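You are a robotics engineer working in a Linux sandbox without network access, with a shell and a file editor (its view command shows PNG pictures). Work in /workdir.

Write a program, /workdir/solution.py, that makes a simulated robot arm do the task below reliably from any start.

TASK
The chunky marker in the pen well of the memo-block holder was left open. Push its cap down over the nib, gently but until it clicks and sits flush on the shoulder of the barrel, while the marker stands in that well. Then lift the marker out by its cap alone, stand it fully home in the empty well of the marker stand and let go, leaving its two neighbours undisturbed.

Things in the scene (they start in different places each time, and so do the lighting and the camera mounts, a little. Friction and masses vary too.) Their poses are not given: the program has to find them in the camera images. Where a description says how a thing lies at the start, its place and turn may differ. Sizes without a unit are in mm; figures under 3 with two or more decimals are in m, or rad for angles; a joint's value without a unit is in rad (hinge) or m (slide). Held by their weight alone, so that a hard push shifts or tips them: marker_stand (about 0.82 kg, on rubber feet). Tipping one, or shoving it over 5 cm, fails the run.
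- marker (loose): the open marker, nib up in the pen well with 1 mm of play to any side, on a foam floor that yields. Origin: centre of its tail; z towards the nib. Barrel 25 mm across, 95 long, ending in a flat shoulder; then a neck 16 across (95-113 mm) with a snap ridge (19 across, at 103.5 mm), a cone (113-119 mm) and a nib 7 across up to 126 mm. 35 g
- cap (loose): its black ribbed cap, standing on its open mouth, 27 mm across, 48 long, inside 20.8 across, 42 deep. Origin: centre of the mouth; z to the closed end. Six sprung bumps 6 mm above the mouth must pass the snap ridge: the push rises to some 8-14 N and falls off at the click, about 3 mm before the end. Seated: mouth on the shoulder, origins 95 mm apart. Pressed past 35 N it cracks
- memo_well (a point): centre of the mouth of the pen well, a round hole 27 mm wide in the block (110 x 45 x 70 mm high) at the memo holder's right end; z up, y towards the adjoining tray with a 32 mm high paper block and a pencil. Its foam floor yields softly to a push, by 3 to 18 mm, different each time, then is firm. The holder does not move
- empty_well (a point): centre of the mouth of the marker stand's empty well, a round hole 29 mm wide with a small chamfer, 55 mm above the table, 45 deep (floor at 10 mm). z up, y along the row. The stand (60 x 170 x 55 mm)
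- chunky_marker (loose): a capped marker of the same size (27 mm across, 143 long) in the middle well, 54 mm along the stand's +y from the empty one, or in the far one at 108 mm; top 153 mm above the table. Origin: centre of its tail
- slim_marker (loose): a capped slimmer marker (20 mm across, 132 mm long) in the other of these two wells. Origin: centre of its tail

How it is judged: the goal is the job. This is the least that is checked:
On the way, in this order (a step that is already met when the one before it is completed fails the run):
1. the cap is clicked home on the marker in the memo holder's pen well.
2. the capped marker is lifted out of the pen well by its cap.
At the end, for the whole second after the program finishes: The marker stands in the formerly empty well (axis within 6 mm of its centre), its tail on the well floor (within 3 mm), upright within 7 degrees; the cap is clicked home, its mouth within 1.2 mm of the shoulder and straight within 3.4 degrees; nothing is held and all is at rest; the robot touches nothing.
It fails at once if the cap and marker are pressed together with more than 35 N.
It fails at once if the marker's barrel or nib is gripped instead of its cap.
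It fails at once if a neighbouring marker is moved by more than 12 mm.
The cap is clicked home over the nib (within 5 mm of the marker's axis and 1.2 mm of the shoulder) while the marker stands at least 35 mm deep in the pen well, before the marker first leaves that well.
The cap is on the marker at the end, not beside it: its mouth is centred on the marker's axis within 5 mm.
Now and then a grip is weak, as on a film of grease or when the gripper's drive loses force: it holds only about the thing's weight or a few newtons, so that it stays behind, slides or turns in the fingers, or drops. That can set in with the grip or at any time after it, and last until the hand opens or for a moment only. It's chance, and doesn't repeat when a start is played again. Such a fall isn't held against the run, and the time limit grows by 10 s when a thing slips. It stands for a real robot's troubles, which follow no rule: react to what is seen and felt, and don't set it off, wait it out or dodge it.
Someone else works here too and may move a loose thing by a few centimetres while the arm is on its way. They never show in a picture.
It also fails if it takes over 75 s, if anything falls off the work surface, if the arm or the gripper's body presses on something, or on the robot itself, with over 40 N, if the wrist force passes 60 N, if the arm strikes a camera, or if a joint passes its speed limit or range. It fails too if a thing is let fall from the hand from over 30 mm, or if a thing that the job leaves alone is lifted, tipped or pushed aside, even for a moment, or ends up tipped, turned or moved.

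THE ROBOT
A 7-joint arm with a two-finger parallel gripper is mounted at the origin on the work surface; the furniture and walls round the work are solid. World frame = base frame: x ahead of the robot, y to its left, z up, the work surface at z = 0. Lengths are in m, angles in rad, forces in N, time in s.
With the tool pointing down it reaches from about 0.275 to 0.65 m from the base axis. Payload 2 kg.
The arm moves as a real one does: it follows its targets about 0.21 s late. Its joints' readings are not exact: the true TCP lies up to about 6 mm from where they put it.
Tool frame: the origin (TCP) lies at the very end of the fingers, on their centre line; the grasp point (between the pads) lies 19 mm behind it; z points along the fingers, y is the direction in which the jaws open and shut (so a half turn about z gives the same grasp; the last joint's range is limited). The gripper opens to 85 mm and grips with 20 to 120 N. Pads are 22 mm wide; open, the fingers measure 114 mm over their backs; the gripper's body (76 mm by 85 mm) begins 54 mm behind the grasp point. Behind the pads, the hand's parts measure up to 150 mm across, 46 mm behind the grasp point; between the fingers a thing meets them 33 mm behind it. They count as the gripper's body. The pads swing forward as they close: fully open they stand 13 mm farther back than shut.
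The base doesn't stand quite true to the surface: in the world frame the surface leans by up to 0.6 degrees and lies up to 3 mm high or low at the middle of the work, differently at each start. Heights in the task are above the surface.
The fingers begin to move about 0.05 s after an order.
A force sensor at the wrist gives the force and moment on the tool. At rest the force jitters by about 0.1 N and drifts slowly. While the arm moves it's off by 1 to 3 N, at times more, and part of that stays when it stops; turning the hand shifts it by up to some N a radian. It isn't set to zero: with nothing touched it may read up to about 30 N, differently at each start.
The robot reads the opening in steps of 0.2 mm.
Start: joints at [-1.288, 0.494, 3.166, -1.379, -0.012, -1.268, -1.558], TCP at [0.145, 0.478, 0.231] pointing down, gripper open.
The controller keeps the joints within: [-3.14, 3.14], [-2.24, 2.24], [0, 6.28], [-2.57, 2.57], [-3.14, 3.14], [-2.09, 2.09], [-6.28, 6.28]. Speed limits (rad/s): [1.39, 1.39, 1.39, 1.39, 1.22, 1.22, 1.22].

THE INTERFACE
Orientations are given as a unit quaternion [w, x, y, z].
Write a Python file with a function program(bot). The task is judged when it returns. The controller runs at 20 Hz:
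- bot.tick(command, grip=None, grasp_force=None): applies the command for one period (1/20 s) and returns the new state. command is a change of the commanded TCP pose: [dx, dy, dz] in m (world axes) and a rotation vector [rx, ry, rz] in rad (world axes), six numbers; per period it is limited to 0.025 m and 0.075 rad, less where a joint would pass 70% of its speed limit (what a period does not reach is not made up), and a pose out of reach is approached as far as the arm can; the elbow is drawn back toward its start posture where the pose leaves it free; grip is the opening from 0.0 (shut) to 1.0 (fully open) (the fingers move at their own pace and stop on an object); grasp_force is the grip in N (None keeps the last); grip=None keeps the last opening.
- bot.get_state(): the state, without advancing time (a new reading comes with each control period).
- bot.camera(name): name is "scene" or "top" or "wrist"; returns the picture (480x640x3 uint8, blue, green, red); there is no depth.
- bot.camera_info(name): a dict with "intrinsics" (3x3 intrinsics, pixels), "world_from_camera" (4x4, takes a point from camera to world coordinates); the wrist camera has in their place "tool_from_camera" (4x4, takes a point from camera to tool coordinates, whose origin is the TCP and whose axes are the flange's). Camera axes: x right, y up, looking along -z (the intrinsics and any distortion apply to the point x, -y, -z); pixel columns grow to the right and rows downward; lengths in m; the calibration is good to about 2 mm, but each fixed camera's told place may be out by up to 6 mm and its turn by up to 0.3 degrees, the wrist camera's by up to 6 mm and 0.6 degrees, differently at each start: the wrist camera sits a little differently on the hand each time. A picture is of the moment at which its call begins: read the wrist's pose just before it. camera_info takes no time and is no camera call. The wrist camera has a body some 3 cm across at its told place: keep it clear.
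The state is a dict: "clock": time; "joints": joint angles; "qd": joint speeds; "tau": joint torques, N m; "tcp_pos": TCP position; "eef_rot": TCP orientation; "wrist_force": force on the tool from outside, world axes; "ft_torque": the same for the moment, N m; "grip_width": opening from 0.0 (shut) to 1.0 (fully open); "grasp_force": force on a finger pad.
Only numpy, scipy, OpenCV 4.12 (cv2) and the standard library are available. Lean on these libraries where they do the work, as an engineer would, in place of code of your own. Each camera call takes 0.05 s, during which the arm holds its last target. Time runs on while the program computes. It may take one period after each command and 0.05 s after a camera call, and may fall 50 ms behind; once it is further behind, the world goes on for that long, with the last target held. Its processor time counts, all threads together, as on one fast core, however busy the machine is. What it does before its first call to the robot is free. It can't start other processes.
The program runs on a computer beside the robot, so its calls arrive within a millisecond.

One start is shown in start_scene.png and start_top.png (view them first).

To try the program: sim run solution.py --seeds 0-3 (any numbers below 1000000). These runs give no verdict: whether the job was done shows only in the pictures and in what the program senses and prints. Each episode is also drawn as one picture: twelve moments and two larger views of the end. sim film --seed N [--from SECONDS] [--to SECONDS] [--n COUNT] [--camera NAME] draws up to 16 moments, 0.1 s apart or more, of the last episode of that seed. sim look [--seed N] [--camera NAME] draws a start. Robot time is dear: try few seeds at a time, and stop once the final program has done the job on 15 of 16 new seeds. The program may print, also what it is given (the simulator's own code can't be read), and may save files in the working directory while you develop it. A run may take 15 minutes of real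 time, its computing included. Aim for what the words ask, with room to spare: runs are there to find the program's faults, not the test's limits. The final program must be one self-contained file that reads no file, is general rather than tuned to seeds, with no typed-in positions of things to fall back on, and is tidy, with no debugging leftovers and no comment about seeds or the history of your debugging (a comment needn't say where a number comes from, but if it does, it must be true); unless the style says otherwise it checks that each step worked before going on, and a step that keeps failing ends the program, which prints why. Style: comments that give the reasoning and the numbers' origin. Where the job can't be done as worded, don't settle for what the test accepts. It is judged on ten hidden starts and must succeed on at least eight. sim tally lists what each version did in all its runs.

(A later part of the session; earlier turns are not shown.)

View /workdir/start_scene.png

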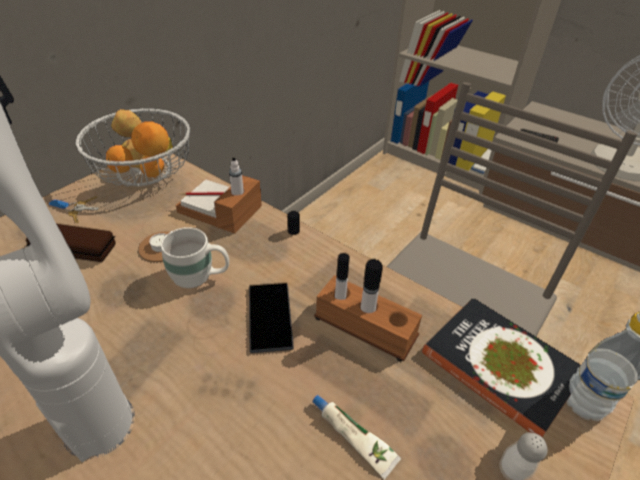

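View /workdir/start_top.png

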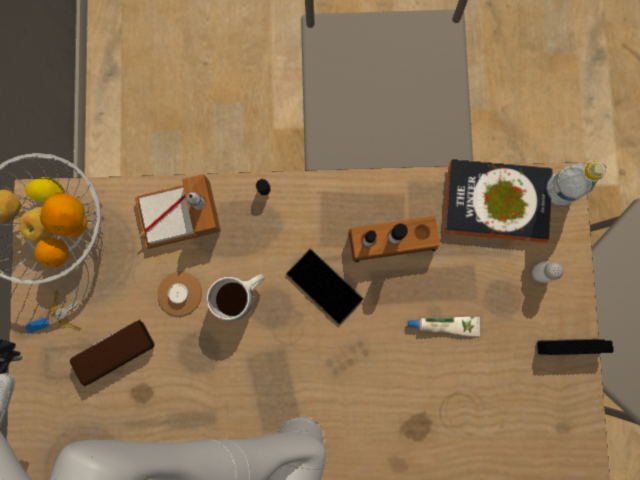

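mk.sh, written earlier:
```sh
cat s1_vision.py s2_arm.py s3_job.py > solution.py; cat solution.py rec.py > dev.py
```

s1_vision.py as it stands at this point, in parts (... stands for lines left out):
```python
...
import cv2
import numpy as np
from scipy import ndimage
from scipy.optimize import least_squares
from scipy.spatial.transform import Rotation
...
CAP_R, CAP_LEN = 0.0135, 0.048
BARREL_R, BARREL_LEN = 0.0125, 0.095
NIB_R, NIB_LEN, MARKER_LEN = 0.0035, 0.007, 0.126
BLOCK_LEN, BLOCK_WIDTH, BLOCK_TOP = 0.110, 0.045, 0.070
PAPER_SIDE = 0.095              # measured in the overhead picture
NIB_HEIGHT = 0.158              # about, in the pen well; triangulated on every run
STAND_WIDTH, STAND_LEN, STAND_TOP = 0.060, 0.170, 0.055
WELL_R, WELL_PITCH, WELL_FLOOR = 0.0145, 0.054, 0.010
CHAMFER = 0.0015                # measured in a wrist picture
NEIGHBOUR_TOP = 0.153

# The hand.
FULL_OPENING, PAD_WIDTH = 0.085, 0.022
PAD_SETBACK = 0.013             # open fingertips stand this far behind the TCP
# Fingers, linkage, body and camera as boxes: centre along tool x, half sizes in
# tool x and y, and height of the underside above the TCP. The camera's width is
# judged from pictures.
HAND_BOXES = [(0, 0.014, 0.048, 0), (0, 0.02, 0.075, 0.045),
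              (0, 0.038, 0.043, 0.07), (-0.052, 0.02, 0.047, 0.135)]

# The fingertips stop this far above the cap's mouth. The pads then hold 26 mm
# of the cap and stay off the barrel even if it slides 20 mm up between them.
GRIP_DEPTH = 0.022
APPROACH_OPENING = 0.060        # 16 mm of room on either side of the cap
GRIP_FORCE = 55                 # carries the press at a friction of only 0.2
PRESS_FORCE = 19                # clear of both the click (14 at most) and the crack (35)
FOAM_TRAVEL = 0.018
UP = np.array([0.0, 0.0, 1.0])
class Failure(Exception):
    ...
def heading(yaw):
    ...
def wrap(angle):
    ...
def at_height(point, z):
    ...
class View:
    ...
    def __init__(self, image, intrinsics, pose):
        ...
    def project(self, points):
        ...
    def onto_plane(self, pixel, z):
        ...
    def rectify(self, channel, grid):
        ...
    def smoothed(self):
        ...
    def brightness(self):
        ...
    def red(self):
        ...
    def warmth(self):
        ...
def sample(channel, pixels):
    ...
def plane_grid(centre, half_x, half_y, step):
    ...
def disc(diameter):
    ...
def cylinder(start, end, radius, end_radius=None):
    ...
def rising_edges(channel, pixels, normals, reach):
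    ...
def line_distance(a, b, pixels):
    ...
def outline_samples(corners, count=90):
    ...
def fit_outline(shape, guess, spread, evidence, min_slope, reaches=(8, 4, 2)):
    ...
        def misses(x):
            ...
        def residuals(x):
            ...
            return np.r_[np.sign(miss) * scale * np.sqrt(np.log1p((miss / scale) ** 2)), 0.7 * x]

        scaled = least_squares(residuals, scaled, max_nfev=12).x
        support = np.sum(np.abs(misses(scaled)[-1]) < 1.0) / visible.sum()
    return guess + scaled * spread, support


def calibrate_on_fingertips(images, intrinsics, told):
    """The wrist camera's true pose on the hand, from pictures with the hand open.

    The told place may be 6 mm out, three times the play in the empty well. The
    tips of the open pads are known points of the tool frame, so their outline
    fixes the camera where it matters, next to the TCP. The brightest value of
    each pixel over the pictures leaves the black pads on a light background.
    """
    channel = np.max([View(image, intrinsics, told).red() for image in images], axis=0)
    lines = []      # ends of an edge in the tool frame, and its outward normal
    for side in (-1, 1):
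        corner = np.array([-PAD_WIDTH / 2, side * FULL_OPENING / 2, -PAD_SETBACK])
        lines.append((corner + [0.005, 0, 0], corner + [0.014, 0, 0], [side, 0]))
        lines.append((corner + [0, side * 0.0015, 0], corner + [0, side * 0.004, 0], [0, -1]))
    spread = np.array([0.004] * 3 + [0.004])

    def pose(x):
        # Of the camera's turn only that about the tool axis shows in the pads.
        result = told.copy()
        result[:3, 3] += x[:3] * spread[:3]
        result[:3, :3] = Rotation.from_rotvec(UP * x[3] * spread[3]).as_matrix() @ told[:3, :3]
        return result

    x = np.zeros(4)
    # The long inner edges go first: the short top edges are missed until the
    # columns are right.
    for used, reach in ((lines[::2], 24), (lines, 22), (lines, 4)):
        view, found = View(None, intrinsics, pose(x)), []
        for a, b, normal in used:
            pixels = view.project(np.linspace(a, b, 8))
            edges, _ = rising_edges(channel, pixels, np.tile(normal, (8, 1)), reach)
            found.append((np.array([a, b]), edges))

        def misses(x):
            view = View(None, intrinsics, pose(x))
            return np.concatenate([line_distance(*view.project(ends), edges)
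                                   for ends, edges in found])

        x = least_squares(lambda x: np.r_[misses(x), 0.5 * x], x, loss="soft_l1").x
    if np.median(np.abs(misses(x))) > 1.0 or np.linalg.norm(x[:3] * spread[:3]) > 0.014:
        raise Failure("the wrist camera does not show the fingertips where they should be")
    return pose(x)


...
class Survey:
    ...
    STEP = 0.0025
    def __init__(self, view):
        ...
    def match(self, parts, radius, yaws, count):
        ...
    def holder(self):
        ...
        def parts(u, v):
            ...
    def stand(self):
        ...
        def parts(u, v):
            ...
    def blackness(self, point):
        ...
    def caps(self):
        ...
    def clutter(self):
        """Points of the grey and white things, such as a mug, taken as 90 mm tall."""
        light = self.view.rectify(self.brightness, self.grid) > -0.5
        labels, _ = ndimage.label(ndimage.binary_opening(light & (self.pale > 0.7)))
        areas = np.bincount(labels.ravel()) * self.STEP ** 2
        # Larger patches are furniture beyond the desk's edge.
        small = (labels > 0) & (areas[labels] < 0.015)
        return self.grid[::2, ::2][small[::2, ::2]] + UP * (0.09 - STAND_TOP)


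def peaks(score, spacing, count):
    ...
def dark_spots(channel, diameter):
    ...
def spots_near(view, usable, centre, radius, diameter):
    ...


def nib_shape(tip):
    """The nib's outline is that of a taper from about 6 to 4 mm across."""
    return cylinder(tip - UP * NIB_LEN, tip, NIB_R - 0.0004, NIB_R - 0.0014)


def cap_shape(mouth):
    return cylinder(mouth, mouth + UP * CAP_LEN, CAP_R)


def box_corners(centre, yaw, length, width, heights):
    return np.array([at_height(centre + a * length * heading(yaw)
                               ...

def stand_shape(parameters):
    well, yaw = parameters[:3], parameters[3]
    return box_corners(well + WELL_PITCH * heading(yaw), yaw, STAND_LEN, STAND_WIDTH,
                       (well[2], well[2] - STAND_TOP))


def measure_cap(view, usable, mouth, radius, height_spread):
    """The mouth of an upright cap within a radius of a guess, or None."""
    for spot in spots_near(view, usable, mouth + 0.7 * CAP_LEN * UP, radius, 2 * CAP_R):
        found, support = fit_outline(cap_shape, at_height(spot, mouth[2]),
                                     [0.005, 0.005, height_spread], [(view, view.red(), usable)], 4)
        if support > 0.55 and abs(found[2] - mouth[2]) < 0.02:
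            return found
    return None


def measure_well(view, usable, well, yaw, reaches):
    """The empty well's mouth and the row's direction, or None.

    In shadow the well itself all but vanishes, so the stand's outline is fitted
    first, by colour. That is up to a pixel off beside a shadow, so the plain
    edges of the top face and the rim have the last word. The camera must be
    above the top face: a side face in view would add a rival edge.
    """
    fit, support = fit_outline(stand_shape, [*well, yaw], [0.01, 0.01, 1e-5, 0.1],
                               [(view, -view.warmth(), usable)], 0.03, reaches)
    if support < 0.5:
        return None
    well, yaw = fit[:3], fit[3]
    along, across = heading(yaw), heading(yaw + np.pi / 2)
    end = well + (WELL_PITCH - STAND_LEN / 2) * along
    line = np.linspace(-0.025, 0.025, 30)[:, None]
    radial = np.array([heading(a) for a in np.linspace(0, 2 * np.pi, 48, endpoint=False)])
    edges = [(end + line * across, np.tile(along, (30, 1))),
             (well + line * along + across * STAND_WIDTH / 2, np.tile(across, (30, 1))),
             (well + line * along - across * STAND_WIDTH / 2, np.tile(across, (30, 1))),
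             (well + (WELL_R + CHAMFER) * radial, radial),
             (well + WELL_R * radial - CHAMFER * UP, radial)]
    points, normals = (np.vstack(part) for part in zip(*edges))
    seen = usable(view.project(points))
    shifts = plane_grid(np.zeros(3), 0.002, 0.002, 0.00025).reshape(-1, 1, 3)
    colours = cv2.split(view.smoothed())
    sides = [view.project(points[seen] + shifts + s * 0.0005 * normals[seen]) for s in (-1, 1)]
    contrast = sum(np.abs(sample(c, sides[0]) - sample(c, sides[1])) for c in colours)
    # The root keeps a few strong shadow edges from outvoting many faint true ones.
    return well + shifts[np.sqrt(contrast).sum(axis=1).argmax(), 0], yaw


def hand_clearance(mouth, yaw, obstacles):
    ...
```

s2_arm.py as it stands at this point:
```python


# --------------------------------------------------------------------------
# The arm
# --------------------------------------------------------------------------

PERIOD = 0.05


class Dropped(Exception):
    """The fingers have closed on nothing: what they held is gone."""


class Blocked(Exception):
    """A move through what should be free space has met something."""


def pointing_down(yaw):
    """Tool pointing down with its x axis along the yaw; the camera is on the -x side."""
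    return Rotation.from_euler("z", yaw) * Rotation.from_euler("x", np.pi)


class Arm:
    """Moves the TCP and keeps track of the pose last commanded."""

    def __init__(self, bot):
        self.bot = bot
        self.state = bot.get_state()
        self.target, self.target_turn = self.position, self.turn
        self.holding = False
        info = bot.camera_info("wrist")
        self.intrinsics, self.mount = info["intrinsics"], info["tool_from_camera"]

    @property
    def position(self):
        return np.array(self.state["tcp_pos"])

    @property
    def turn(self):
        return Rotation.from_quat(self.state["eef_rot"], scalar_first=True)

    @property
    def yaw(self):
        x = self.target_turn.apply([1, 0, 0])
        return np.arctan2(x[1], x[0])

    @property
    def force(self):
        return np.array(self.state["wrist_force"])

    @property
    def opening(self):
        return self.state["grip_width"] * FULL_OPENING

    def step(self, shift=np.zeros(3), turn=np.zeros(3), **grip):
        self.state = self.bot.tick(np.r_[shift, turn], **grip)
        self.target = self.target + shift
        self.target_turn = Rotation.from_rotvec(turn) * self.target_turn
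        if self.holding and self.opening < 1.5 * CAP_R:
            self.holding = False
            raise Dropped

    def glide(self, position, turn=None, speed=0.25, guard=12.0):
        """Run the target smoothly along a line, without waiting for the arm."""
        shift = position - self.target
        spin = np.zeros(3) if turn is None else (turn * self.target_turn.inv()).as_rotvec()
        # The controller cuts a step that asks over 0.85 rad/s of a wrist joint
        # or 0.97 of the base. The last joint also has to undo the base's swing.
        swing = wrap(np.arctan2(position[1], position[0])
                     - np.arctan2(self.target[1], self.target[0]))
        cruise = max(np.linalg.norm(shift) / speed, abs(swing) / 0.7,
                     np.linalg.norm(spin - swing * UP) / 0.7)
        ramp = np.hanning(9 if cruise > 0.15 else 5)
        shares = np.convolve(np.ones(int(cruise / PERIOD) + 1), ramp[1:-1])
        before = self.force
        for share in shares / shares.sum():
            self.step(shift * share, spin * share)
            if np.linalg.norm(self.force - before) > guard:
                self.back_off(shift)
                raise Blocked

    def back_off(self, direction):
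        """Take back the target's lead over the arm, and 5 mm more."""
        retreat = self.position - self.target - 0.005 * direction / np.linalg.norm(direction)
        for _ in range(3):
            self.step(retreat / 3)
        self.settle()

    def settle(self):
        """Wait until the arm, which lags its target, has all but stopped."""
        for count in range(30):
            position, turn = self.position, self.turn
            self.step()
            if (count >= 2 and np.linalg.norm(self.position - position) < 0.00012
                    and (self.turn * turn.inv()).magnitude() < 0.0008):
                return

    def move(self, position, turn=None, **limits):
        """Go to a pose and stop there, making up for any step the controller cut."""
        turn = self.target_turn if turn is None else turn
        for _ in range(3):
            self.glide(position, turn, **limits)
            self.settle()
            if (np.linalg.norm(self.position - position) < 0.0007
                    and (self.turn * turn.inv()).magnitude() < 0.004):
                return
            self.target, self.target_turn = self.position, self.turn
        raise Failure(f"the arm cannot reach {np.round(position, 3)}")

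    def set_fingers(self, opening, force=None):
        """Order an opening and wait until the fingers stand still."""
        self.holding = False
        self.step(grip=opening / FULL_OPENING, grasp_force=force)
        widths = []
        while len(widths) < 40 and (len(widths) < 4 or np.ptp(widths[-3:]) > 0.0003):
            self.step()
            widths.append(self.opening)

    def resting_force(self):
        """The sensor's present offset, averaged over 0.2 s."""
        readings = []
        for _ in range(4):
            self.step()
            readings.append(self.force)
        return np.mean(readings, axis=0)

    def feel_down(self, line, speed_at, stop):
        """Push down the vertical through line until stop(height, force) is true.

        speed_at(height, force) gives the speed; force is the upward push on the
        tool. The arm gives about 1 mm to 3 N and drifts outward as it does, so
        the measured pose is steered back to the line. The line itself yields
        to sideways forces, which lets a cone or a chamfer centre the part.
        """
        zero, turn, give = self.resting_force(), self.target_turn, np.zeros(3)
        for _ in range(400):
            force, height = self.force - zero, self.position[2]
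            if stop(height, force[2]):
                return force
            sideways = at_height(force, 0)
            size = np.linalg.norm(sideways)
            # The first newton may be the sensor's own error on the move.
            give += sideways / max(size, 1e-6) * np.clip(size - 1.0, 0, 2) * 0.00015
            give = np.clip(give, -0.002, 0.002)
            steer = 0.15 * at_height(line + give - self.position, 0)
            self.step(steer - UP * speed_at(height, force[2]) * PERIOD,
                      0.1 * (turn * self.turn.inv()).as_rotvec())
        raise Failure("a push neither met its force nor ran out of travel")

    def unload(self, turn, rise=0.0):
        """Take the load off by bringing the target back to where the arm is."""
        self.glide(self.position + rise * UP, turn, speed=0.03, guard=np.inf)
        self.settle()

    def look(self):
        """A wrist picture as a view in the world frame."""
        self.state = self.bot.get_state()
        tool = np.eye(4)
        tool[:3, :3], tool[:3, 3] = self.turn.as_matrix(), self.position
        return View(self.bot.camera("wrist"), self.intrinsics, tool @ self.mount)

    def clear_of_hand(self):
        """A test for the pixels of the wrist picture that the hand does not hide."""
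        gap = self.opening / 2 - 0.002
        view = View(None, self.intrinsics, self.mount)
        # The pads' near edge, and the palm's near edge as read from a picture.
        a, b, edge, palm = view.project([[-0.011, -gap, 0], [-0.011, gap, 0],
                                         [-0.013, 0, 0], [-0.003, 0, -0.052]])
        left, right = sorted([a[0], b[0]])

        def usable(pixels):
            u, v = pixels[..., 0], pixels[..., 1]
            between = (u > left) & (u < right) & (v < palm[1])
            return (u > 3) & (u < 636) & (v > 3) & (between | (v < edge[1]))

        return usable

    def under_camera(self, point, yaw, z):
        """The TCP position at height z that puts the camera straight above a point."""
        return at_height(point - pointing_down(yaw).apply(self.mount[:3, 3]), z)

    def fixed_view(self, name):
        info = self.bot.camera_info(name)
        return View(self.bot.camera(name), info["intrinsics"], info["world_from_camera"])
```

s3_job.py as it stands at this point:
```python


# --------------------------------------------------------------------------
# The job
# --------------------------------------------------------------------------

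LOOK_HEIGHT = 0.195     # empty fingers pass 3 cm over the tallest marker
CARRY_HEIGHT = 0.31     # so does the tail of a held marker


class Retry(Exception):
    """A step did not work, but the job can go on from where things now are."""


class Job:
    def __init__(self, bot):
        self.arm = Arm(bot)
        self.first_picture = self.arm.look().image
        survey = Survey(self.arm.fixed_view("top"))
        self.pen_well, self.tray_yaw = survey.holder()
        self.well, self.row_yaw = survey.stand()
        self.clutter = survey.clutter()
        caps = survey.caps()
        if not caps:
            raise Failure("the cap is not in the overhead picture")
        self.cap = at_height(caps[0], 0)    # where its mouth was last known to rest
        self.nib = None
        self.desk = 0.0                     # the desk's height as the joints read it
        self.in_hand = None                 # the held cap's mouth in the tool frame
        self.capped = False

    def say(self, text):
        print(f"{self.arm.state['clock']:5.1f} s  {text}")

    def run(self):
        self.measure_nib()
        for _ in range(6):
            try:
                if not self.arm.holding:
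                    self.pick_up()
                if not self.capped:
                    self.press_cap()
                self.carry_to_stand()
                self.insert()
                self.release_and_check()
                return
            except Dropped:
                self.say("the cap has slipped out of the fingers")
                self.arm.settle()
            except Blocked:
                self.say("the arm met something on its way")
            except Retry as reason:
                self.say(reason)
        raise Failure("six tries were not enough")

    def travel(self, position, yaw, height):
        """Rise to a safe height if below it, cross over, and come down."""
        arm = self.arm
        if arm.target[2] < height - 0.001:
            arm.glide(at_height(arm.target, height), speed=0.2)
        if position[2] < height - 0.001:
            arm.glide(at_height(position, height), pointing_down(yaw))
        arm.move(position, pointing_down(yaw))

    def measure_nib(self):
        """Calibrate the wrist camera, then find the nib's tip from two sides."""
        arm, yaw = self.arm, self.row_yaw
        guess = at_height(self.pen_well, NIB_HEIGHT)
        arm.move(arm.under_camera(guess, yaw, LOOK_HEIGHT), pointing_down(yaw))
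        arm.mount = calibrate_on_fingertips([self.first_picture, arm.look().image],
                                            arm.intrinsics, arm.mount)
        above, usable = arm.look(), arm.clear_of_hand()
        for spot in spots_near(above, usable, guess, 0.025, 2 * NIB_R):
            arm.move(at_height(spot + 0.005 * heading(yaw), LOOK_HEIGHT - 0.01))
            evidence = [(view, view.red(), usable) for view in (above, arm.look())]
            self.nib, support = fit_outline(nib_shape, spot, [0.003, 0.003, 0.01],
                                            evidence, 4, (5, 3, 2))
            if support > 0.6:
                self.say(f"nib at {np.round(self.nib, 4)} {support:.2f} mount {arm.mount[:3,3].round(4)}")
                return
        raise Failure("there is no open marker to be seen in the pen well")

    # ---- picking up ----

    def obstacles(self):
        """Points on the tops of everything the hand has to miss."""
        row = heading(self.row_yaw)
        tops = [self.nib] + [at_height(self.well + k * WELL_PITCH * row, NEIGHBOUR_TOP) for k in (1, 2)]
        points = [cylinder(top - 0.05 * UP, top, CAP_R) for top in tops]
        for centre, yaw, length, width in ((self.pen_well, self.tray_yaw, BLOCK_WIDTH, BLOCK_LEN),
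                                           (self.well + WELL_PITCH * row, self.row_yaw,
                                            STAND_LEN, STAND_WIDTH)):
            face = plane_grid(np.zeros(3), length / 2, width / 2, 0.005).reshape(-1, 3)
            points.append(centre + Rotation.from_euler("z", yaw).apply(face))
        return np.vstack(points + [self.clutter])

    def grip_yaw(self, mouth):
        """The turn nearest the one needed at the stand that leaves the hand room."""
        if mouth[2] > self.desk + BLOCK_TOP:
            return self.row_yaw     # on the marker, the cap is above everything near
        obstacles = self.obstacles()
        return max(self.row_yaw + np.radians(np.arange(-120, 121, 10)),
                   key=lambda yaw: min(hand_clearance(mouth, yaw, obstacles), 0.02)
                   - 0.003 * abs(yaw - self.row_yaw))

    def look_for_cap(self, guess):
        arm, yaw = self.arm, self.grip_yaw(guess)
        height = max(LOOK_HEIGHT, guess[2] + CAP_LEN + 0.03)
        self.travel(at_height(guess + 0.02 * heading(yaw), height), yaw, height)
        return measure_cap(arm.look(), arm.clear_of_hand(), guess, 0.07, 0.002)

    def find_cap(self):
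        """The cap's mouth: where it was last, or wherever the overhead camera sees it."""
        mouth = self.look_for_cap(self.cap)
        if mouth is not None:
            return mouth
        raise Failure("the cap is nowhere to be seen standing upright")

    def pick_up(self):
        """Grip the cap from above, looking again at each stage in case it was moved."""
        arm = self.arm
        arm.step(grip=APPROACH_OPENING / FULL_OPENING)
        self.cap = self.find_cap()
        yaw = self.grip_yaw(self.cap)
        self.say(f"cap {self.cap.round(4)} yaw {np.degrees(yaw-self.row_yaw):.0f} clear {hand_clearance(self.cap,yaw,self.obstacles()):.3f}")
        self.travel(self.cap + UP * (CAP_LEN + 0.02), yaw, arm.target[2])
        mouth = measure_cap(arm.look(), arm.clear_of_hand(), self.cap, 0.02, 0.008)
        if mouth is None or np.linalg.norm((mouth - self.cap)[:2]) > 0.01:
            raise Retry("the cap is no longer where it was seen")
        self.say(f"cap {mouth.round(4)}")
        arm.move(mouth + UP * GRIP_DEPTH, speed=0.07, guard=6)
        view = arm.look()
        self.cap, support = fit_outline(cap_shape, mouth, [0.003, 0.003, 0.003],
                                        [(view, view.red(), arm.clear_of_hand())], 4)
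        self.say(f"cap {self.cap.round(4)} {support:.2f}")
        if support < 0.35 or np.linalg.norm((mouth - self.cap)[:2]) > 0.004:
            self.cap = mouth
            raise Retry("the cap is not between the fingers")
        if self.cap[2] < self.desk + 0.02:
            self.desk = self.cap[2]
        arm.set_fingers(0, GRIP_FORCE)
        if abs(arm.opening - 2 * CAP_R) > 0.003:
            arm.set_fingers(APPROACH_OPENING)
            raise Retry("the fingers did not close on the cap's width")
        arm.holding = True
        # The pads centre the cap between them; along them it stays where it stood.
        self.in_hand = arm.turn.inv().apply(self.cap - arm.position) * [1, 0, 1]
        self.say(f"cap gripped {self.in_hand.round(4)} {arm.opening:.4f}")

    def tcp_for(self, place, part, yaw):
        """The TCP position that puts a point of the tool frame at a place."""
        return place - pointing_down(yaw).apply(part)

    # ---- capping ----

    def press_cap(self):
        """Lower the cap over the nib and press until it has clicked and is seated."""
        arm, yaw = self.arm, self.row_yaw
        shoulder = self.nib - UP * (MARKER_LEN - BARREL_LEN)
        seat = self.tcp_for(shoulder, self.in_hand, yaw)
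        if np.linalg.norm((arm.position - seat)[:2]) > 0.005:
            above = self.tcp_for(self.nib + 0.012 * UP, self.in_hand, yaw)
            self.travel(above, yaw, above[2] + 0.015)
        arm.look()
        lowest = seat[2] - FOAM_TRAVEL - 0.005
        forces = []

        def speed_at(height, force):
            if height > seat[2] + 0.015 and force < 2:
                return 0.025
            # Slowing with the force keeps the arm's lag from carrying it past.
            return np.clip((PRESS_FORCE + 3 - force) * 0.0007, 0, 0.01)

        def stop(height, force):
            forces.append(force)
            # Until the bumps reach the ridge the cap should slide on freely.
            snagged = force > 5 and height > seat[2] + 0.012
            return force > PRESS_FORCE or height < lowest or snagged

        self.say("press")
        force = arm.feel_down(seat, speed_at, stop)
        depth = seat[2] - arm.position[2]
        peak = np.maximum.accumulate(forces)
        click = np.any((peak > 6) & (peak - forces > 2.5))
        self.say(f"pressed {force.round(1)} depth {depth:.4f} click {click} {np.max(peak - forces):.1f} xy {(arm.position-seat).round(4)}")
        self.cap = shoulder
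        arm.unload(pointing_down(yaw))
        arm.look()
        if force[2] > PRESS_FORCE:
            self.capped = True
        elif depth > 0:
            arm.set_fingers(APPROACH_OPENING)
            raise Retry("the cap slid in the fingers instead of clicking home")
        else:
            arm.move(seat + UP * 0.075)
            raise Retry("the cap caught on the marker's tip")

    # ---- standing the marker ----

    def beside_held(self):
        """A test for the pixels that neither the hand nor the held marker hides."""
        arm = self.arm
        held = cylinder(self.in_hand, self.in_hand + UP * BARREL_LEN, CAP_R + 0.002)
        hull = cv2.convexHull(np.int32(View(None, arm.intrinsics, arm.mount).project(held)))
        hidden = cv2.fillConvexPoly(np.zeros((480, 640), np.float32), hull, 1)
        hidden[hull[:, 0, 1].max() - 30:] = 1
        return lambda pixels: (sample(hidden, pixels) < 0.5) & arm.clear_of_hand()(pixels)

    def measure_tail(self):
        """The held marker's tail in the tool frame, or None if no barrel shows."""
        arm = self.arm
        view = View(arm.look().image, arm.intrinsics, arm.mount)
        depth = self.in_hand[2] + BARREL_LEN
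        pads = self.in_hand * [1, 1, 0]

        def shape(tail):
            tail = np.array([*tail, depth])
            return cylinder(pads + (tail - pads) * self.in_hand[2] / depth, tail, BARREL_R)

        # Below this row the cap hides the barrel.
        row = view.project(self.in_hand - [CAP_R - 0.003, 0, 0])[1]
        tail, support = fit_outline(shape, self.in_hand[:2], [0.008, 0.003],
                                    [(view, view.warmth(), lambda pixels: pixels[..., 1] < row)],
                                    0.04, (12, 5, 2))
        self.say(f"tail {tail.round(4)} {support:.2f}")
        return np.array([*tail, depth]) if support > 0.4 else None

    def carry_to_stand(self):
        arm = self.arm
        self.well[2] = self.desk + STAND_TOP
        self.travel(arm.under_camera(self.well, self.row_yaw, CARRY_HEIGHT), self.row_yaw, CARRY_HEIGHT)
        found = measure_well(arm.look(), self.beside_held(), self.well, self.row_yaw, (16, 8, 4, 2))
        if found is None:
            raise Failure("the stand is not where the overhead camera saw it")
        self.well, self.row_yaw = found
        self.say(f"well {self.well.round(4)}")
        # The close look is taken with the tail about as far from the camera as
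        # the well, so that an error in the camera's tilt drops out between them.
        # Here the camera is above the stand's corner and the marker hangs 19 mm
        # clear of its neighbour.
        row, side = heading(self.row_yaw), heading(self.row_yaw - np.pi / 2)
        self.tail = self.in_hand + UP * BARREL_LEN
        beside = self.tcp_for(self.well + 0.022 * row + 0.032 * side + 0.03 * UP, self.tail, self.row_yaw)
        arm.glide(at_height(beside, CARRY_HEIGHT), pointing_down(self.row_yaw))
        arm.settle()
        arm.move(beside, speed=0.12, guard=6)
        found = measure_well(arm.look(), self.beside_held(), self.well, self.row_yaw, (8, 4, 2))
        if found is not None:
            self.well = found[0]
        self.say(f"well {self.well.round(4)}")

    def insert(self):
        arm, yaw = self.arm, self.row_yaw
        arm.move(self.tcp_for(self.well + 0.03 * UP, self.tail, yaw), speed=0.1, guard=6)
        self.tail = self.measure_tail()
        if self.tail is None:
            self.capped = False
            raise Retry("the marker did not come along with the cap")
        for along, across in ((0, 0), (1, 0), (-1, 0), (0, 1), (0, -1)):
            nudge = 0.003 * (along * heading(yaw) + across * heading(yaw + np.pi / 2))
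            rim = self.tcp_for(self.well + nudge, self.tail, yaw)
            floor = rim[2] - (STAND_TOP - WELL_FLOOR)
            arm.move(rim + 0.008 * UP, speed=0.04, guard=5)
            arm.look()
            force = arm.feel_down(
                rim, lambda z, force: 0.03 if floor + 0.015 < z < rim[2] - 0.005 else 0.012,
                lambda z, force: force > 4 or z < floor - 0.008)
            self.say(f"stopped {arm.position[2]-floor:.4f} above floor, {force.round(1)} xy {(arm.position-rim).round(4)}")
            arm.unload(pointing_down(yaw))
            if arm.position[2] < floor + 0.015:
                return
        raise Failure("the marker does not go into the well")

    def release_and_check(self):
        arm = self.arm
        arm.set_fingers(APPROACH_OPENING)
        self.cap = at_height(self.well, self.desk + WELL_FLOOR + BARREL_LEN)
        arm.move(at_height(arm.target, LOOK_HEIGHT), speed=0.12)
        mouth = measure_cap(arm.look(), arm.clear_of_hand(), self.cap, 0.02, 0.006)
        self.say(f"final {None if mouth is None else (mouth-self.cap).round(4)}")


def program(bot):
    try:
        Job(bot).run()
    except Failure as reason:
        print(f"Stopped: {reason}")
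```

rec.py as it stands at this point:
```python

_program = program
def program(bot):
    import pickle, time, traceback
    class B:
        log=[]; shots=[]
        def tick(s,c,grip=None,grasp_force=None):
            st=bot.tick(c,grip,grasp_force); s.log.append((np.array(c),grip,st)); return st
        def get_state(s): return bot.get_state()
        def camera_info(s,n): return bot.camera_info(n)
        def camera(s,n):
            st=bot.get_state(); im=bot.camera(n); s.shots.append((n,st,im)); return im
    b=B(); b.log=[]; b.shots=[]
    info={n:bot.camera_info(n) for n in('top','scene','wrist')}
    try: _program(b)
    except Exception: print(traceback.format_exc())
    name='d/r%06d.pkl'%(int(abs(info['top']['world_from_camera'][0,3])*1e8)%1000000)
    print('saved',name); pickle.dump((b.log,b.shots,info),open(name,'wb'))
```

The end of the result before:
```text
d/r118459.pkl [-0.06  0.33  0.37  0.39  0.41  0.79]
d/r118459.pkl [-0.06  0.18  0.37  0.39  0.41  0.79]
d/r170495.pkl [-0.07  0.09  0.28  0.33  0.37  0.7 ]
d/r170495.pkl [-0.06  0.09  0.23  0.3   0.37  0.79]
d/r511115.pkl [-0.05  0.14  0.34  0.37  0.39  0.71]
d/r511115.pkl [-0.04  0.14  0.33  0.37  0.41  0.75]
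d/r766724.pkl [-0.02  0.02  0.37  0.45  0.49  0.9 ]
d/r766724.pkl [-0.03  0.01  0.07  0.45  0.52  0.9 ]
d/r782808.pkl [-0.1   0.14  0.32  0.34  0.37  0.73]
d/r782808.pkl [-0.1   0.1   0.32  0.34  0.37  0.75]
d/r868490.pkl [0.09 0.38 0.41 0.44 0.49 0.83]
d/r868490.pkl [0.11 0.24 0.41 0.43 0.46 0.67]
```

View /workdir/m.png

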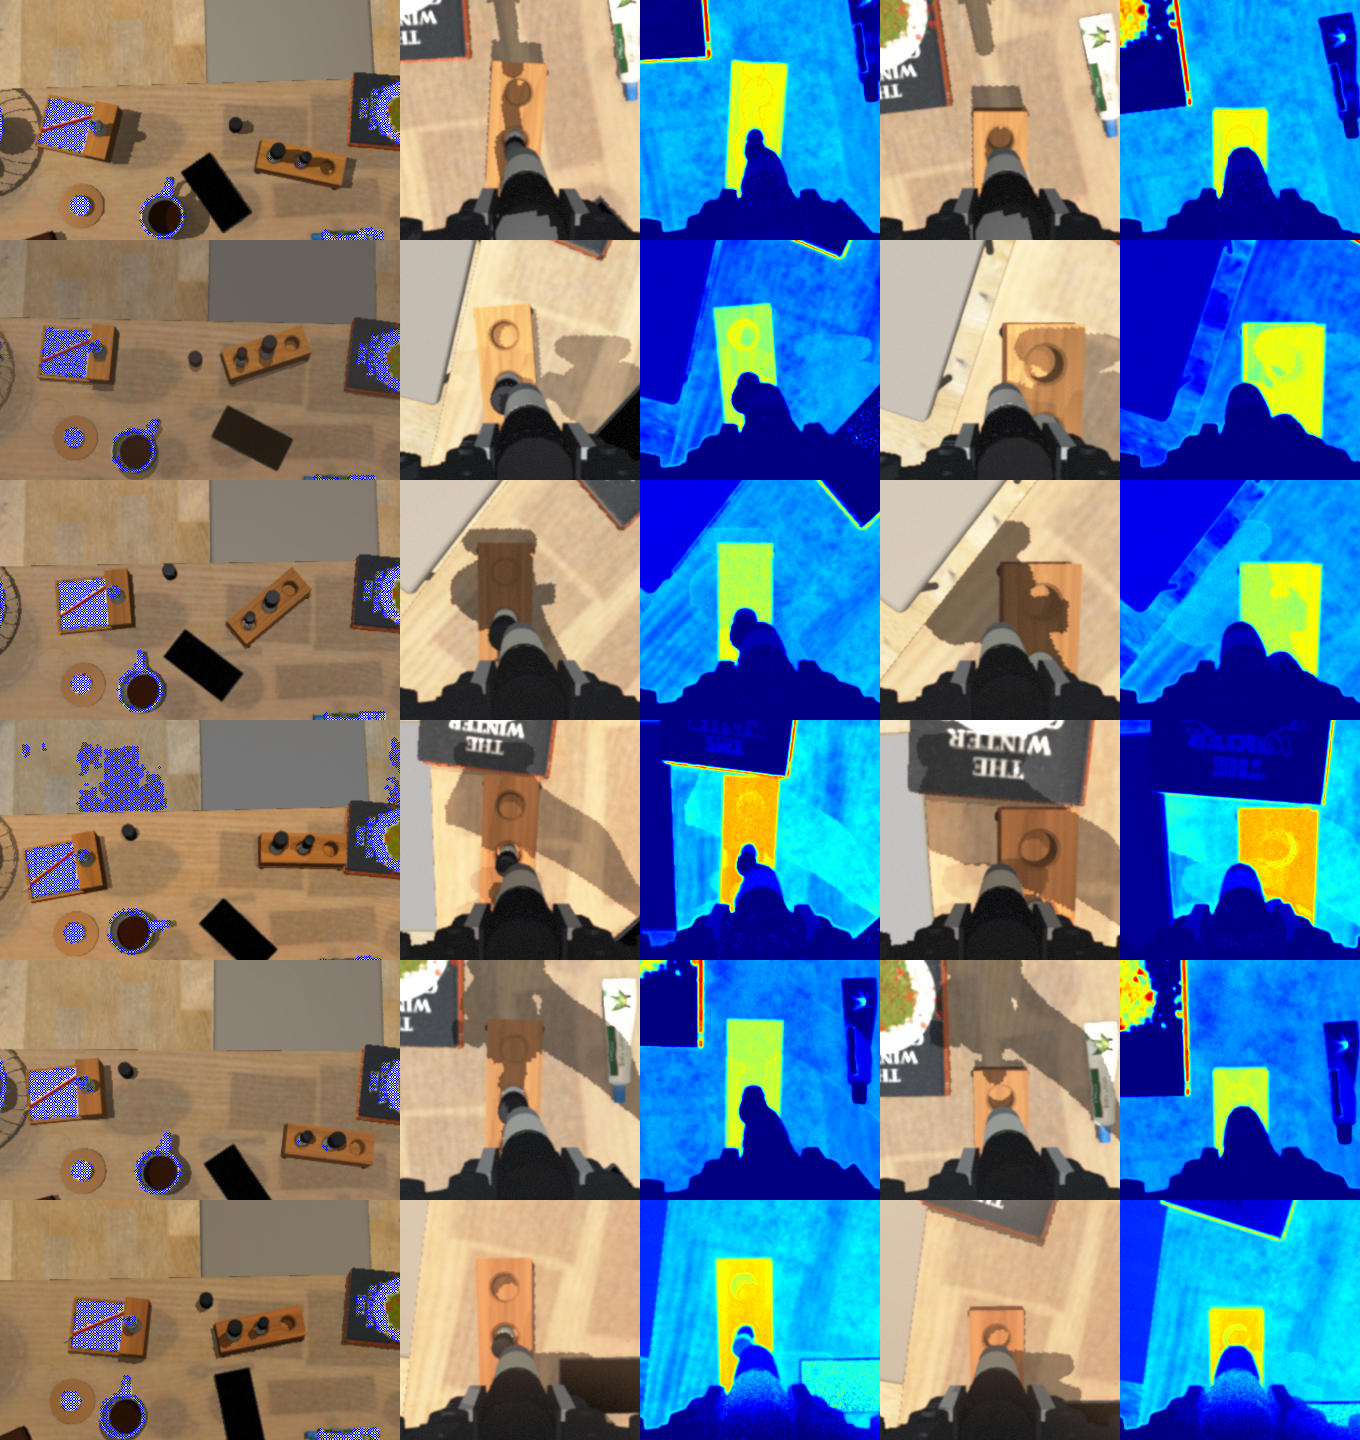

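```bash
cd /workdir; python3 - <<'E'
s=open('s1_vision.py').read()
a=s.index("def calibrate_on_fingertips"); b=s.index("# ------",a)
s=s[:a]+'''def calibrate_wrist_camera(views, pixels, point, told, open_hand):
    """The wrist camera's true pose on the hand, and the place of a point it saw.

    The told place may be 6 mm out, three times the play in the empty well.
    views, posed with the told mount, show one point at these pixels. A turn of
    the wrist between them reveals the camera's offset from the tool axis. Its
    place along that axis shows in the gap between the open pads, which are
    black in the channel open_hand.
    """
    intrinsics = views[0].intrinsics
    tools = [view.pose @ np.linalg.inv(told) for view in views]
    pads = []
    for side in (-1, 1):
        ends = np.array([[x, side * FULL_OPENING / 2, -PAD_SETBACK]
                         for x in (-PAD_WIDTH / 2, PAD_WIDTH / 2)])
        rows = View(None, intrinsics, told).project(np.linspace(*ends, 40))
        inward = np.tile([side, 0.0], (40, 1))
        edges, slope = rising_edges(open_hand, rows, inward, 24)
        good = (slope > 20) & (sample(open_hand, edges - 4 * inward) < HAND_BLACK)
        if good.sum() >= 6:     # the hand's own body can hide a pad
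            pads.append((ends, np.median(edges[good], axis=0)))

    # Standard deviations: about half the stated bounds, and a loose guess of the point.
    spread = np.array([0.0035] * 3 + [0.005] * 3 + [0.02] * 3)

    def unpack(x):
        shift, tilt, offset = np.split(x * spread, 3)
        mount = told.copy()
        mount[:3, 3] += shift
        mount[:3, :3] = Rotation.from_rotvec(tilt).as_matrix() @ told[:3, :3]
        return mount, point + offset

    def misses(x):
        mount, place = unpack(x)
        seen = [View(None, intrinsics, tool @ mount).project(place) - pixel
                for tool, pixel in zip(tools, pixels)]
        gap = [line_distance(*View(None, intrinsics, mount).project(ends), edge)
               for ends, edge in pads]
        return np.r_[np.ravel(seen), gap]

    x = least_squares(lambda x: np.r_[misses(x) / 0.5, x], np.zeros(9)).x
    print("calib", misses(x).round(1), (x * spread * 1e3).round(1))
    if np.abs(misses(x)).max() > 3:
        raise Failure("the wrist camera's pictures of the nib do not agree")
    return unpack(x)


'''+s[b:]
s=s.replace('''        light = self.view.rectify(self.brightness, self.grid) > -0.5
        labels, _ = ndimage.label(ndimage.binary_opening(light & (self.pale > 0.7)))
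''','''        pale = np.float32((self.brightness > -0.5) & (self.warmth < -0.35))
        labels, _ = ndimage.label(ndimage.binary_opening(self.view.rectify(pale, self.grid) > 0.5))
''')
s=s.replace('''    return cylinder(mouth, mouth + UP * CAP_LEN, CAP_R)''','''    """Between its ribs the cap is thinner than 27 mm: the fingers read 26."""
    return cylinder(mouth, mouth + UP * CAP_LEN, CAP_R - 0.0004)''')
a=s.index("def measure_cap"); b=s.index("def measure_well")
s=s[:a]+'''def fit_cap(view, usable, mouth, spread):
    """The mouth of an upright cap within a few millimetres of a guess, or None."""
    found, support = fit_outline(cap_shape, mouth, spread, [(view, view.red(), usable)], 4, (10, 5, 2.5))
    print("   capfit", found.round(4), round(support, 2))
    return found if support > 0.45 and abs(found[2] - mouth[2]) < 0.02 else None


def find_cap_near(view, usable, mouth, radius):
    """The mouth of an upright cap within a radius of a guess, or None."""
    for spot in spots_near(view, usable, mouth + 0.7 * CAP_LEN * UP, radius, 2 * CAP_R):
        found = fit_cap(view, usable, at_height(spot, mouth[2]), [0.005, 0.005, 0.003])
        if found is not None:
            return found
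    return None


def woodness(view, well):
    """1 on the stand's wood and 0 on everything else, given roughly where it is."""
    warmth = view.warmth()
    wood = np.percentile(view.rectify(warmth, plane_grid(well, 0.025, 0.025, 0.002)), 70)
    # The desk has half the wood's warmth, and red things such as a book have far more.
    too_warm = cv2.dilate(np.uint8(warmth > 1.3 * wood), disc(5))
    return np.clip((warmth / wood - 0.55) / 0.4, 0, 1) * (1 - too_warm)


'''+s[b:]
s=s.replace("[(view, -view.warmth(), usable)], 0.03, reaches)","[(view, -woodness(view, well), usable)], 0.08, reaches)")
s=s.replace('''# Fingers, linkage, body and camera as boxes: centre along tool x, half sizes in
# tool x and y, and height of the underside above the TCP. The camera's width is
# judged from pictures.
HAND_BOXES = [(0, 0.014, 0.048, 0), (0, 0.02, 0.075, 0.045),
              (0, 0.038, 0.043, 0.07), (-0.052, 0.02, 0.047, 0.135)]
''','''# Fingers, linkage, body, camera and its housing as boxes: centre along tool x,
# half sizes in tool x and y, and height of the underside above the TCP. The
# housing's size is judged from pictures.
HAND_BOXES = [(0, 0.014, 0.048, 0), (0, 0.02, 0.075, 0.045), (0, 0.038, 0.043, 0.07),
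              (-0.05, 0.02, 0.02, 0.135), (-0.055, 0.02, 0.047, 0.15)]
HAND_BLACK = 85                 # the hand's red level stays under this, even in glare
''')
open('s1_vision.py','w').write(s)

s=open('s2_arm.py').read()
a=s.index("    def clear_of_hand"); b=s.index("    def under_camera")
s=s[:a]+'''    def learn_hand_outline(self, images):
        """Mark the pixels that the open hand hides, and return their red channel.

        How much it hides depends on how the camera sits. The brightest value of
        each pixel over several pictures leaves only the hand black.
        """
        red = np.max([View(image, self.intrinsics, self.mount).red() for image in images], axis=0)
        labels, _ = ndimage.label(red < HAND_BLACK)
        hand = np.isin(labels, labels[-1][labels[-1] > 0])
        self.hand_pixels = np.float32(cv2.dilate(np.uint8(hand), disc(9)))
        return red

    def clear_of_hand(self):
        """A test for the pixels of the wrist picture that the hand does not hide."""
        # The fingers have moved since the outline was learnt.
        gap, edge = self.opening / 2 - 0.002, -PAD_WIDTH / 2 - 0.002
        right, left = View(None, self.intrinsics, self.mount).project([[edge, -gap, 0], [edge, gap, 0]])

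        def usable(pixels):
            u, v = pixels[..., 0], pixels[..., 1]
            past_fingers = (v < left[1]) | ((u > left[0]) & (u < right[0]))
            return (u > 3) & (u < 636) & (v > 3) & past_fingers & (sample(self.hand_pixels, pixels) < 0.5)

        return usable

'''+s[b:]
s=s.replace('''info["tool_from_camera"]
''','''info["tool_from_camera"]
        self.hand_pixels = np.zeros((480, 640), np.float32)
''')
open('s2_arm.py','w').write(s)

s=open('s3_job.py').read()
a=s.index("    def measure_nib"); b=s.index("    # ---- picking up")
s=s[:a]+'''    def measure_nib(self):
        """Find the nib's tip, and calibrate the wrist camera on it.

        One look from 50 mm aside and one from above give its height. A third,
        with the wrist turned, gives the camera's offset. None has the nib in
        the lower half of the picture, which the hand may hide.
        """
        arm, tip = self.arm, at_height(self.pen_well, NIB_HEIGHT)
        turned = arm.yaw + wrap(self.row_yaw - arm.yaw)
        first = turned - np.radians(75) * np.sign(turned - arm.yaw + 0.9)
        views, pixels = [], []
        for yaw, aside in ((first, 0.05), (first, 0.0), (turned, 0.0)):
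            spot = tip + aside * heading(yaw + np.pi / 2)
            arm.move(arm.under_camera(spot, yaw, LOOK_HEIGHT), pointing_down(yaw))
            view = arm.look()
            tip = find_nib(view, arm.clear_of_hand(), tip)
            views.append(view)
            pixels.append(view.project(tip - UP * NIB_LEN / 2))
        open_hand = arm.learn_hand_outline([self.first_picture] + [view.image for view in views])
        arm.mount, middle = calibrate_wrist_camera(views, pixels, tip, arm.mount, open_hand)
        self.nib = middle + UP * NIB_LEN / 2
        self.say(f"nib at {np.round(self.nib, 4)} mount {arm.mount[:3,3].round(4)}")

'''+s[b:]
s=s.replace("np.radians(np.arange(-120, 121, 10))","np.radians(np.arange(-170, 171, 10))")
s=s.replace("min(hand_clearance(mouth, yaw, obstacles), 0.02)\n                   - 0.003","min(hand_clearance(mouth, yaw, obstacles), 0.015)\n                   - 0.002")
s=s.replace('''        self.travel(at_height(guess + 0.02 * heading(yaw), height), yaw, height)
        return measure_cap(arm.look(), arm.clear_of_hand(), guess, 0.07, 0.002)''','''        self.travel(arm.under_camera(guess, yaw, height), yaw, height)
        return find_cap_near(arm.look(), arm.clear_of_hand(), guess, 0.07)''')
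a=s.index("        mouth = measure_cap(arm.look(), arm.clear_of_hand(), self.cap, 0.02, 0.008)"); b=s.index("        if self.cap[2] < self.desk + 0.02:")
s=s[:a]+'''        self.confirm_cap([0.003, 0.003, 0.004])
        arm.move(self.cap + UP * GRIP_DEPTH, speed=0.07, guard=6)
        self.confirm_cap([0.001, 0.001, 0.002])
'''+s[b:]
s=s.replace('''    def pick_up(self):''','''    def confirm_cap(self, spread):
        mouth = fit_cap(self.arm.look(), self.arm.clear_of_hand(), self.cap, spread)
        if mouth is None or np.linalg.norm((mouth - self.cap)[:2]) > 0.006:
            raise Retry("the cap is no longer where it was seen")
        self.cap = mouth

    def pick_up(self):''')
a=s.index("    def beside_held"); b=s.index("    def carry_to_stand")
s=s[:a]+'''    def beside_held(self, length):
        """A test for the pixels hidden neither by the hand nor by what it holds,
        which reaches this far beyond the cap's mouth."""
        arm = self.arm
        held = cylinder(self.in_hand - UP * CAP_LEN, self.in_hand + UP * length, CAP_R + 0.002)
        hull = cv2.convexHull(np.int32(View(None, arm.intrinsics, arm.mount).project(held)))
        hidden = cv2.fillConvexPoly(np.zeros((480, 640), np.float32), hull, 1)
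        clear = arm.clear_of_hand()
        return lambda pixels: (sample(hidden, pixels) < 0.5) & clear(pixels)

    def measure_tail(self):
        """The held marker's tail in the tool frame, or None if no barrel shows.

        The barrel is seen against the stand's wood.
        """
        arm = self.arm
        view = View(arm.look().image, arm.intrinsics, arm.mount)
        depth = self.in_hand[2] + BARREL_LEN
        pads = self.in_hand * [1, 1, 0]

        def shape(tail):
            tail = np.array([*tail, depth])
            return cylinder(pads + (tail - pads) * self.in_hand[2] / depth, tail, BARREL_R)

        tail, support = fit_outline(shape, self.in_hand[:2], [0.008, 0.003],
                                    [(view, view.warmth(), self.beside_held(0.012))], 0.06, (12, 5, 2))
        self.say(f"tail {tail.round(4)} {support:.2f}")
        return np.array([*tail, depth]) if support > 0.4 else None

'''+s[b:]
s=s.replace("self.beside_held(), self.well","self.beside_held(BARREL_LEN), self.well")
a=s.index("        # Here the camera is above"); b=s.index("        arm.move(beside")
s=s[:a]+'''        # The camera is just inside the stand's corner, on the side that leaves
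        # the marker farther from its neighbour: 13 mm clear at the least.
        side = heading(self.row_yaw + np.pi / 2) * np.copysign(1, arm.mount[1, 3])
        corner = self.well - 0.027 * heading(self.row_yaw) + 0.029 * side
        self.tail = self.in_hand + UP * BARREL_LEN
        beside = arm.under_camera(corner, self.row_yaw, self.well[2] + 0.03 + self.tail[2])
        arm.move(at_height(beside, CARRY_HEIGHT), pointing_down(self.row_yaw))
'''+s[b:]
s=s.replace('''        self.tail = self.measure_tail()
        if self.tail is None:
            self.capped = False
            raise Retry("the marker did not come along with the cap")
''','''        tail = self.measure_tail()
        if tail is not None:
            self.tail = tail
        elif not self.clicked:
            self.capped = False
            raise Retry("the marker did not come along with the cap")
''')
s=s.replace("        self.capped = False\n\n    def say","        self.capped = self.clicked = False\n\n    def say")
s=s.replace("        self.cap = shoulder\n","        self.cap, self.clicked = shoulder, self.clicked or click\n")
s=s.replace('''        mouth = measure_cap(arm.look(), arm.clear_of_hand(), self.cap, 0.02, 0.006)
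''','''        mouth = self.look_for_cap(self.cap)
''')
open('s3_job.py','w').write(s)
s=open('s1_vision.py').read()
s=s.replace('''def cap_shape''','''def find_nib(view, usable, guess):
    """The nib's tip at the guessed height, within 25 mm of the guess."""
    for spot in spots_near(view, usable, guess, 0.025, 2 * NIB_R):
        tip, support = fit_outline(nib_shape, spot, [0.003, 0.003, 1e-5],
                                   [(view, view.red(), usable)], 4, (4, 3))
        print("   nib", tip.round(4), round(support, 2))
        if support > 0.6:
            return tip
    raise Failure("there is no open marker to be seen in the pen well")


def cap_shape''')
open('s1_vision.py','w').write(s)
s=open('rec.py').read()
s=s.replace("    except Exception: print(traceback.format_exc())\n","    except BaseException: print(traceback.format_exc())\n").replace("(b.log,b.shots,info)","(b.log,b.shots,info)")
open('rec.py','w').write(s)
E
sh mk.sh; sim run dev.py --seeds 4,5,8,24
```

```text
seed 4: ran (42.13 s, 0.48 s of it while the program computed)
  peaks (forces smoothed over 0.04 s; joint_speed as a share of its limit): {'wrist_N': 19.17, 'joint_speed': 0.54}
  printed:
       nib [0.4764 0.2071 0.158 ] 1.0
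       nib [0.4767 0.2063 0.158 ] 1.0
       nib [0.478  0.2048 0.158 ] 1.0
    calib [-0.  -0.   0.   0.1  0.  -0.   0.  -0. ] [ 1.5  0.4 -2.6  0.1  0.8  0.6  0.4  1.7 -5.1]
      6.6 s  nib at [0.4784 0.2064 0.1564] mount [-0.0453  0.0041 -0.1575]
       capfit [ 0.4477 -0.0554  0.007 ] 0.93
     10.5 s  cap [ 0.4477 -0.0554  0.007 ] yaw 0 clear 0.011
       capfit [ 0.4479 -0.0565  0.0083] 0.95
       capfit [ 0.4479 -0.0571  0.0088] 0.94
     17.9 s  cap gripped [-0.0005 -0.      0.0218] 0.0254
     21.2 s  press
     25.0 s  pressed [-1.1 -0.8 19.2] depth -0.0002 click True 10.4 xy [0.0005 0.0002 0.0002]
     29.4 s  well [ 0.4663 -0.2396  0.0638]
     31.8 s  well [ 0.4665 -0.2422  0.0638]
     33.0 s  tail [-0.0004 -0.0001] 0.54
     37.7 s  stopped 0.0010 above floor, [-0.6  0.5  5. ] xy [ 0.0003 -0.0002 -0.044 ]
       capfit [ 0.4694 -0.1858  0.1119] 0.48
     40.8 s  final [ 0.0029  0.0564 -0.0019]
    saved d/r757204.pkl
seed 5: ran (37.25 s, 0.7 s of it while the program computed)
  peaks (forces smoothed over 0.04 s; joint_speed as a share of its limit): {'wrist_N': 18.87, 'joint_speed': 0.54}
  printed:
       nib [0.4273 0.1783 0.158 ] 0.3
       nib [0.4333 0.2066 0.158 ] 1.0
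       nib [0.4335 0.2062 0.158 ] 1.0
       nib [0.4335 0.1996 0.158 ] 1.0
    calib [ 0.   0.6  0.3 -0.1  0.3 -0.4 -0.2 -0.3] [ 4.5  3.5 -2.8  3.8  2.1  2.5  4.4  3.2 -2.3]
      6.8 s  nib at [0.4379 0.2027 0.1592] mount [-0.0423  0.0072 -0.1578]
       capfit [0.4151 0.1689 0.001 ] 0.36
       capfit [0.4222 0.1189 0.0095] 0.88
      8.2 s  cap [0.4222 0.1189 0.0095] yaw 10 clear 0.013
       capfit [ 0.4233  0.1193 -0.002 ] 0.83
       capfit [4.237e-01 1.188e-01 2.000e-04] 0.73
     11.8 s  cap gripped [-0.0005  0.      0.02  ] 0.0258
     14.6 s  press
     19.1 s  pressed [-1.4  0.1 19.1] depth 0.0091 click True 9.3 xy [ 0.0006  0.0004 -0.0091]
     23.9 s  well [ 0.3378 -0.3079  0.0552]
     26.4 s  well [ 0.3377 -0.3102  0.0552]
     27.7 s  tail [-0.0005  0.    ] 0.17
     32.7 s  stopped -0.0032 above floor, [-0.4  0.3  5. ] xy [ 0.     -0.     -0.0482]
       capfit [ 0.3599 -0.2592  0.1026] 1.0
     35.9 s  final [ 0.0221  0.0509 -0.0026]
    saved d/r423559.pkl
seed 8: ran (43.73 s, 0.53 s of it while the program computed)
  peaks (forces smoothed over 0.04 s; joint_speed as a share of its limit): {'wrist_N': 18.98, 'joint_speed': 0.54}; upsets: ['cap was moved 16 mm at 9.9 s']
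  printed:
       nib [0.4399 0.2104 0.158 ] 1.0
       nib [0.4403 0.2101 0.158 ] 1.0
       nib [0.4396 0.2118 0.158 ] 1.0
    calib [-0.  -0.1 -0.2 -0.3 -0.3  0.3  0.1  0.3] [-1.2 -1.9  3.2 -3.9 -0.8 -4.2 -1.  -1.2 -9.1]
      6.6 s  nib at [0.4386 0.2107 0.1524] mount [-0.0481  0.0018 -0.1517]
       capfit [0.5005 0.1333 0.0021] 1.0
      7.9 s  cap [0.5005 0.1333 0.0021] yaw 40 clear 0.024
       capfit [0.4968 0.1357 0.007 ] 0.14
     10.9 s  the cap is no longer where it was seen
       capfit [0.5094 0.1462 0.0017] 1.0
     12.9 s  cap [0.5094 0.1462 0.0017] yaw 30 clear 0.019
       capfit [ 0.5098  0.1464 -0.004 ] 0.83
       capfit [ 0.5099  0.1463 -0.0032] 0.67
     16.8 s  cap gripped [-0.0001 -0.      0.0214] 0.0258
     20.0 s  press
     25.5 s  pressed [-1.1 -0.5 19. ] depth 0.0182 click True 7.8 xy [ 0.0007  0.0003 -0.0182]
     30.1 s  well [ 0.4545 -0.2728  0.0518]
     32.9 s  well [ 0.4553 -0.2713  0.0518]
     34.1 s  tail [ 0.0002 -0.0003] 0.37
     39.2 s  stopped -0.0049 above floor, [-0.5  0.5  4. ] xy [ 0.0001 -0.0001 -0.0499]
       capfit [ 0.4605 -0.2189  0.0923] 0.32
       capfit [ 0.4552 -0.2707  0.1068] 1.0
     42.4 s  final [-0.0001  0.0005  0.005 ]
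    saved d/r766724.pkl
seed 24: ran (42.43 s, 0.62 s of it while the program computed)
  peaks (forces smoothed over 0.04 s; joint_speed as a share of its limit): {'wrist_N': 19.07, 'joint_speed': 0.56}; upsets: ['cap was moved 35 mm at 7.7 s']
  printed:
       nib [0.4336 0.2135 0.158 ] 1.0
       nib [0.4337 0.2134 0.158 ] 1.0
       nib [0.4411 0.2172 0.158 ] 1.0
    calib [-0.   0.1  0.1  0.1  0.1 -0.1 -0.1 -0. ] [ 4.9 -3.8  0.7  2.4  1.9  0.5 -6.1  2.9 -4.7]
      6.6 s  nib at [0.435  0.2201 0.1568] mount [-4.200e-02 -1.000e-04 -1.542e-01]
       capfit [ 0.4904 -0.0717  0.0064] 0.94
      8.7 s  cap [ 0.4904 -0.0717  0.0064] yaw 80 clear 0.018
       capfit [ 0.4901 -0.0727  0.0007] 0.97
       capfit [ 0.4902 -0.073   0.0013] 0.79
     15.8 s  cap gripped [ 0.0002 -0.      0.0217] 0.0256
     20.9 s  press
     25.0 s  pressed [-0.8  0.8 19.3] depth 0.0031 click True 8.3 xy [ 0.0005  0.0005 -0.0031]
     29.3 s  well [ 0.4739 -0.1892  0.0563]
     32.1 s  well [ 0.4746 -0.1916  0.0563]
     33.2 s  tail [-0.0004  0.001 ] 0.92
     37.9 s  stopped -0.0006 above floor, [-0.3  0.2  4.2] xy [ 0.0002 -0.0001 -0.0456]
       capfit [ 0.4473 -0.1443  0.106 ] 0.91
     41.1 s  final [-0.0273  0.0473 -0.0002]
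    saved d/r751310.pkl
seed 4 drawn, picture: /workdir/pics/film_17_4.png
seed 5 drawn, picture: /workdir/pics/film_17_5.png
seed 8 drawn, picture: /workdir/pics/film_17_8.png
seed 24 drawn, picture: /workdir/pics/film_17_24.png
4 run
```

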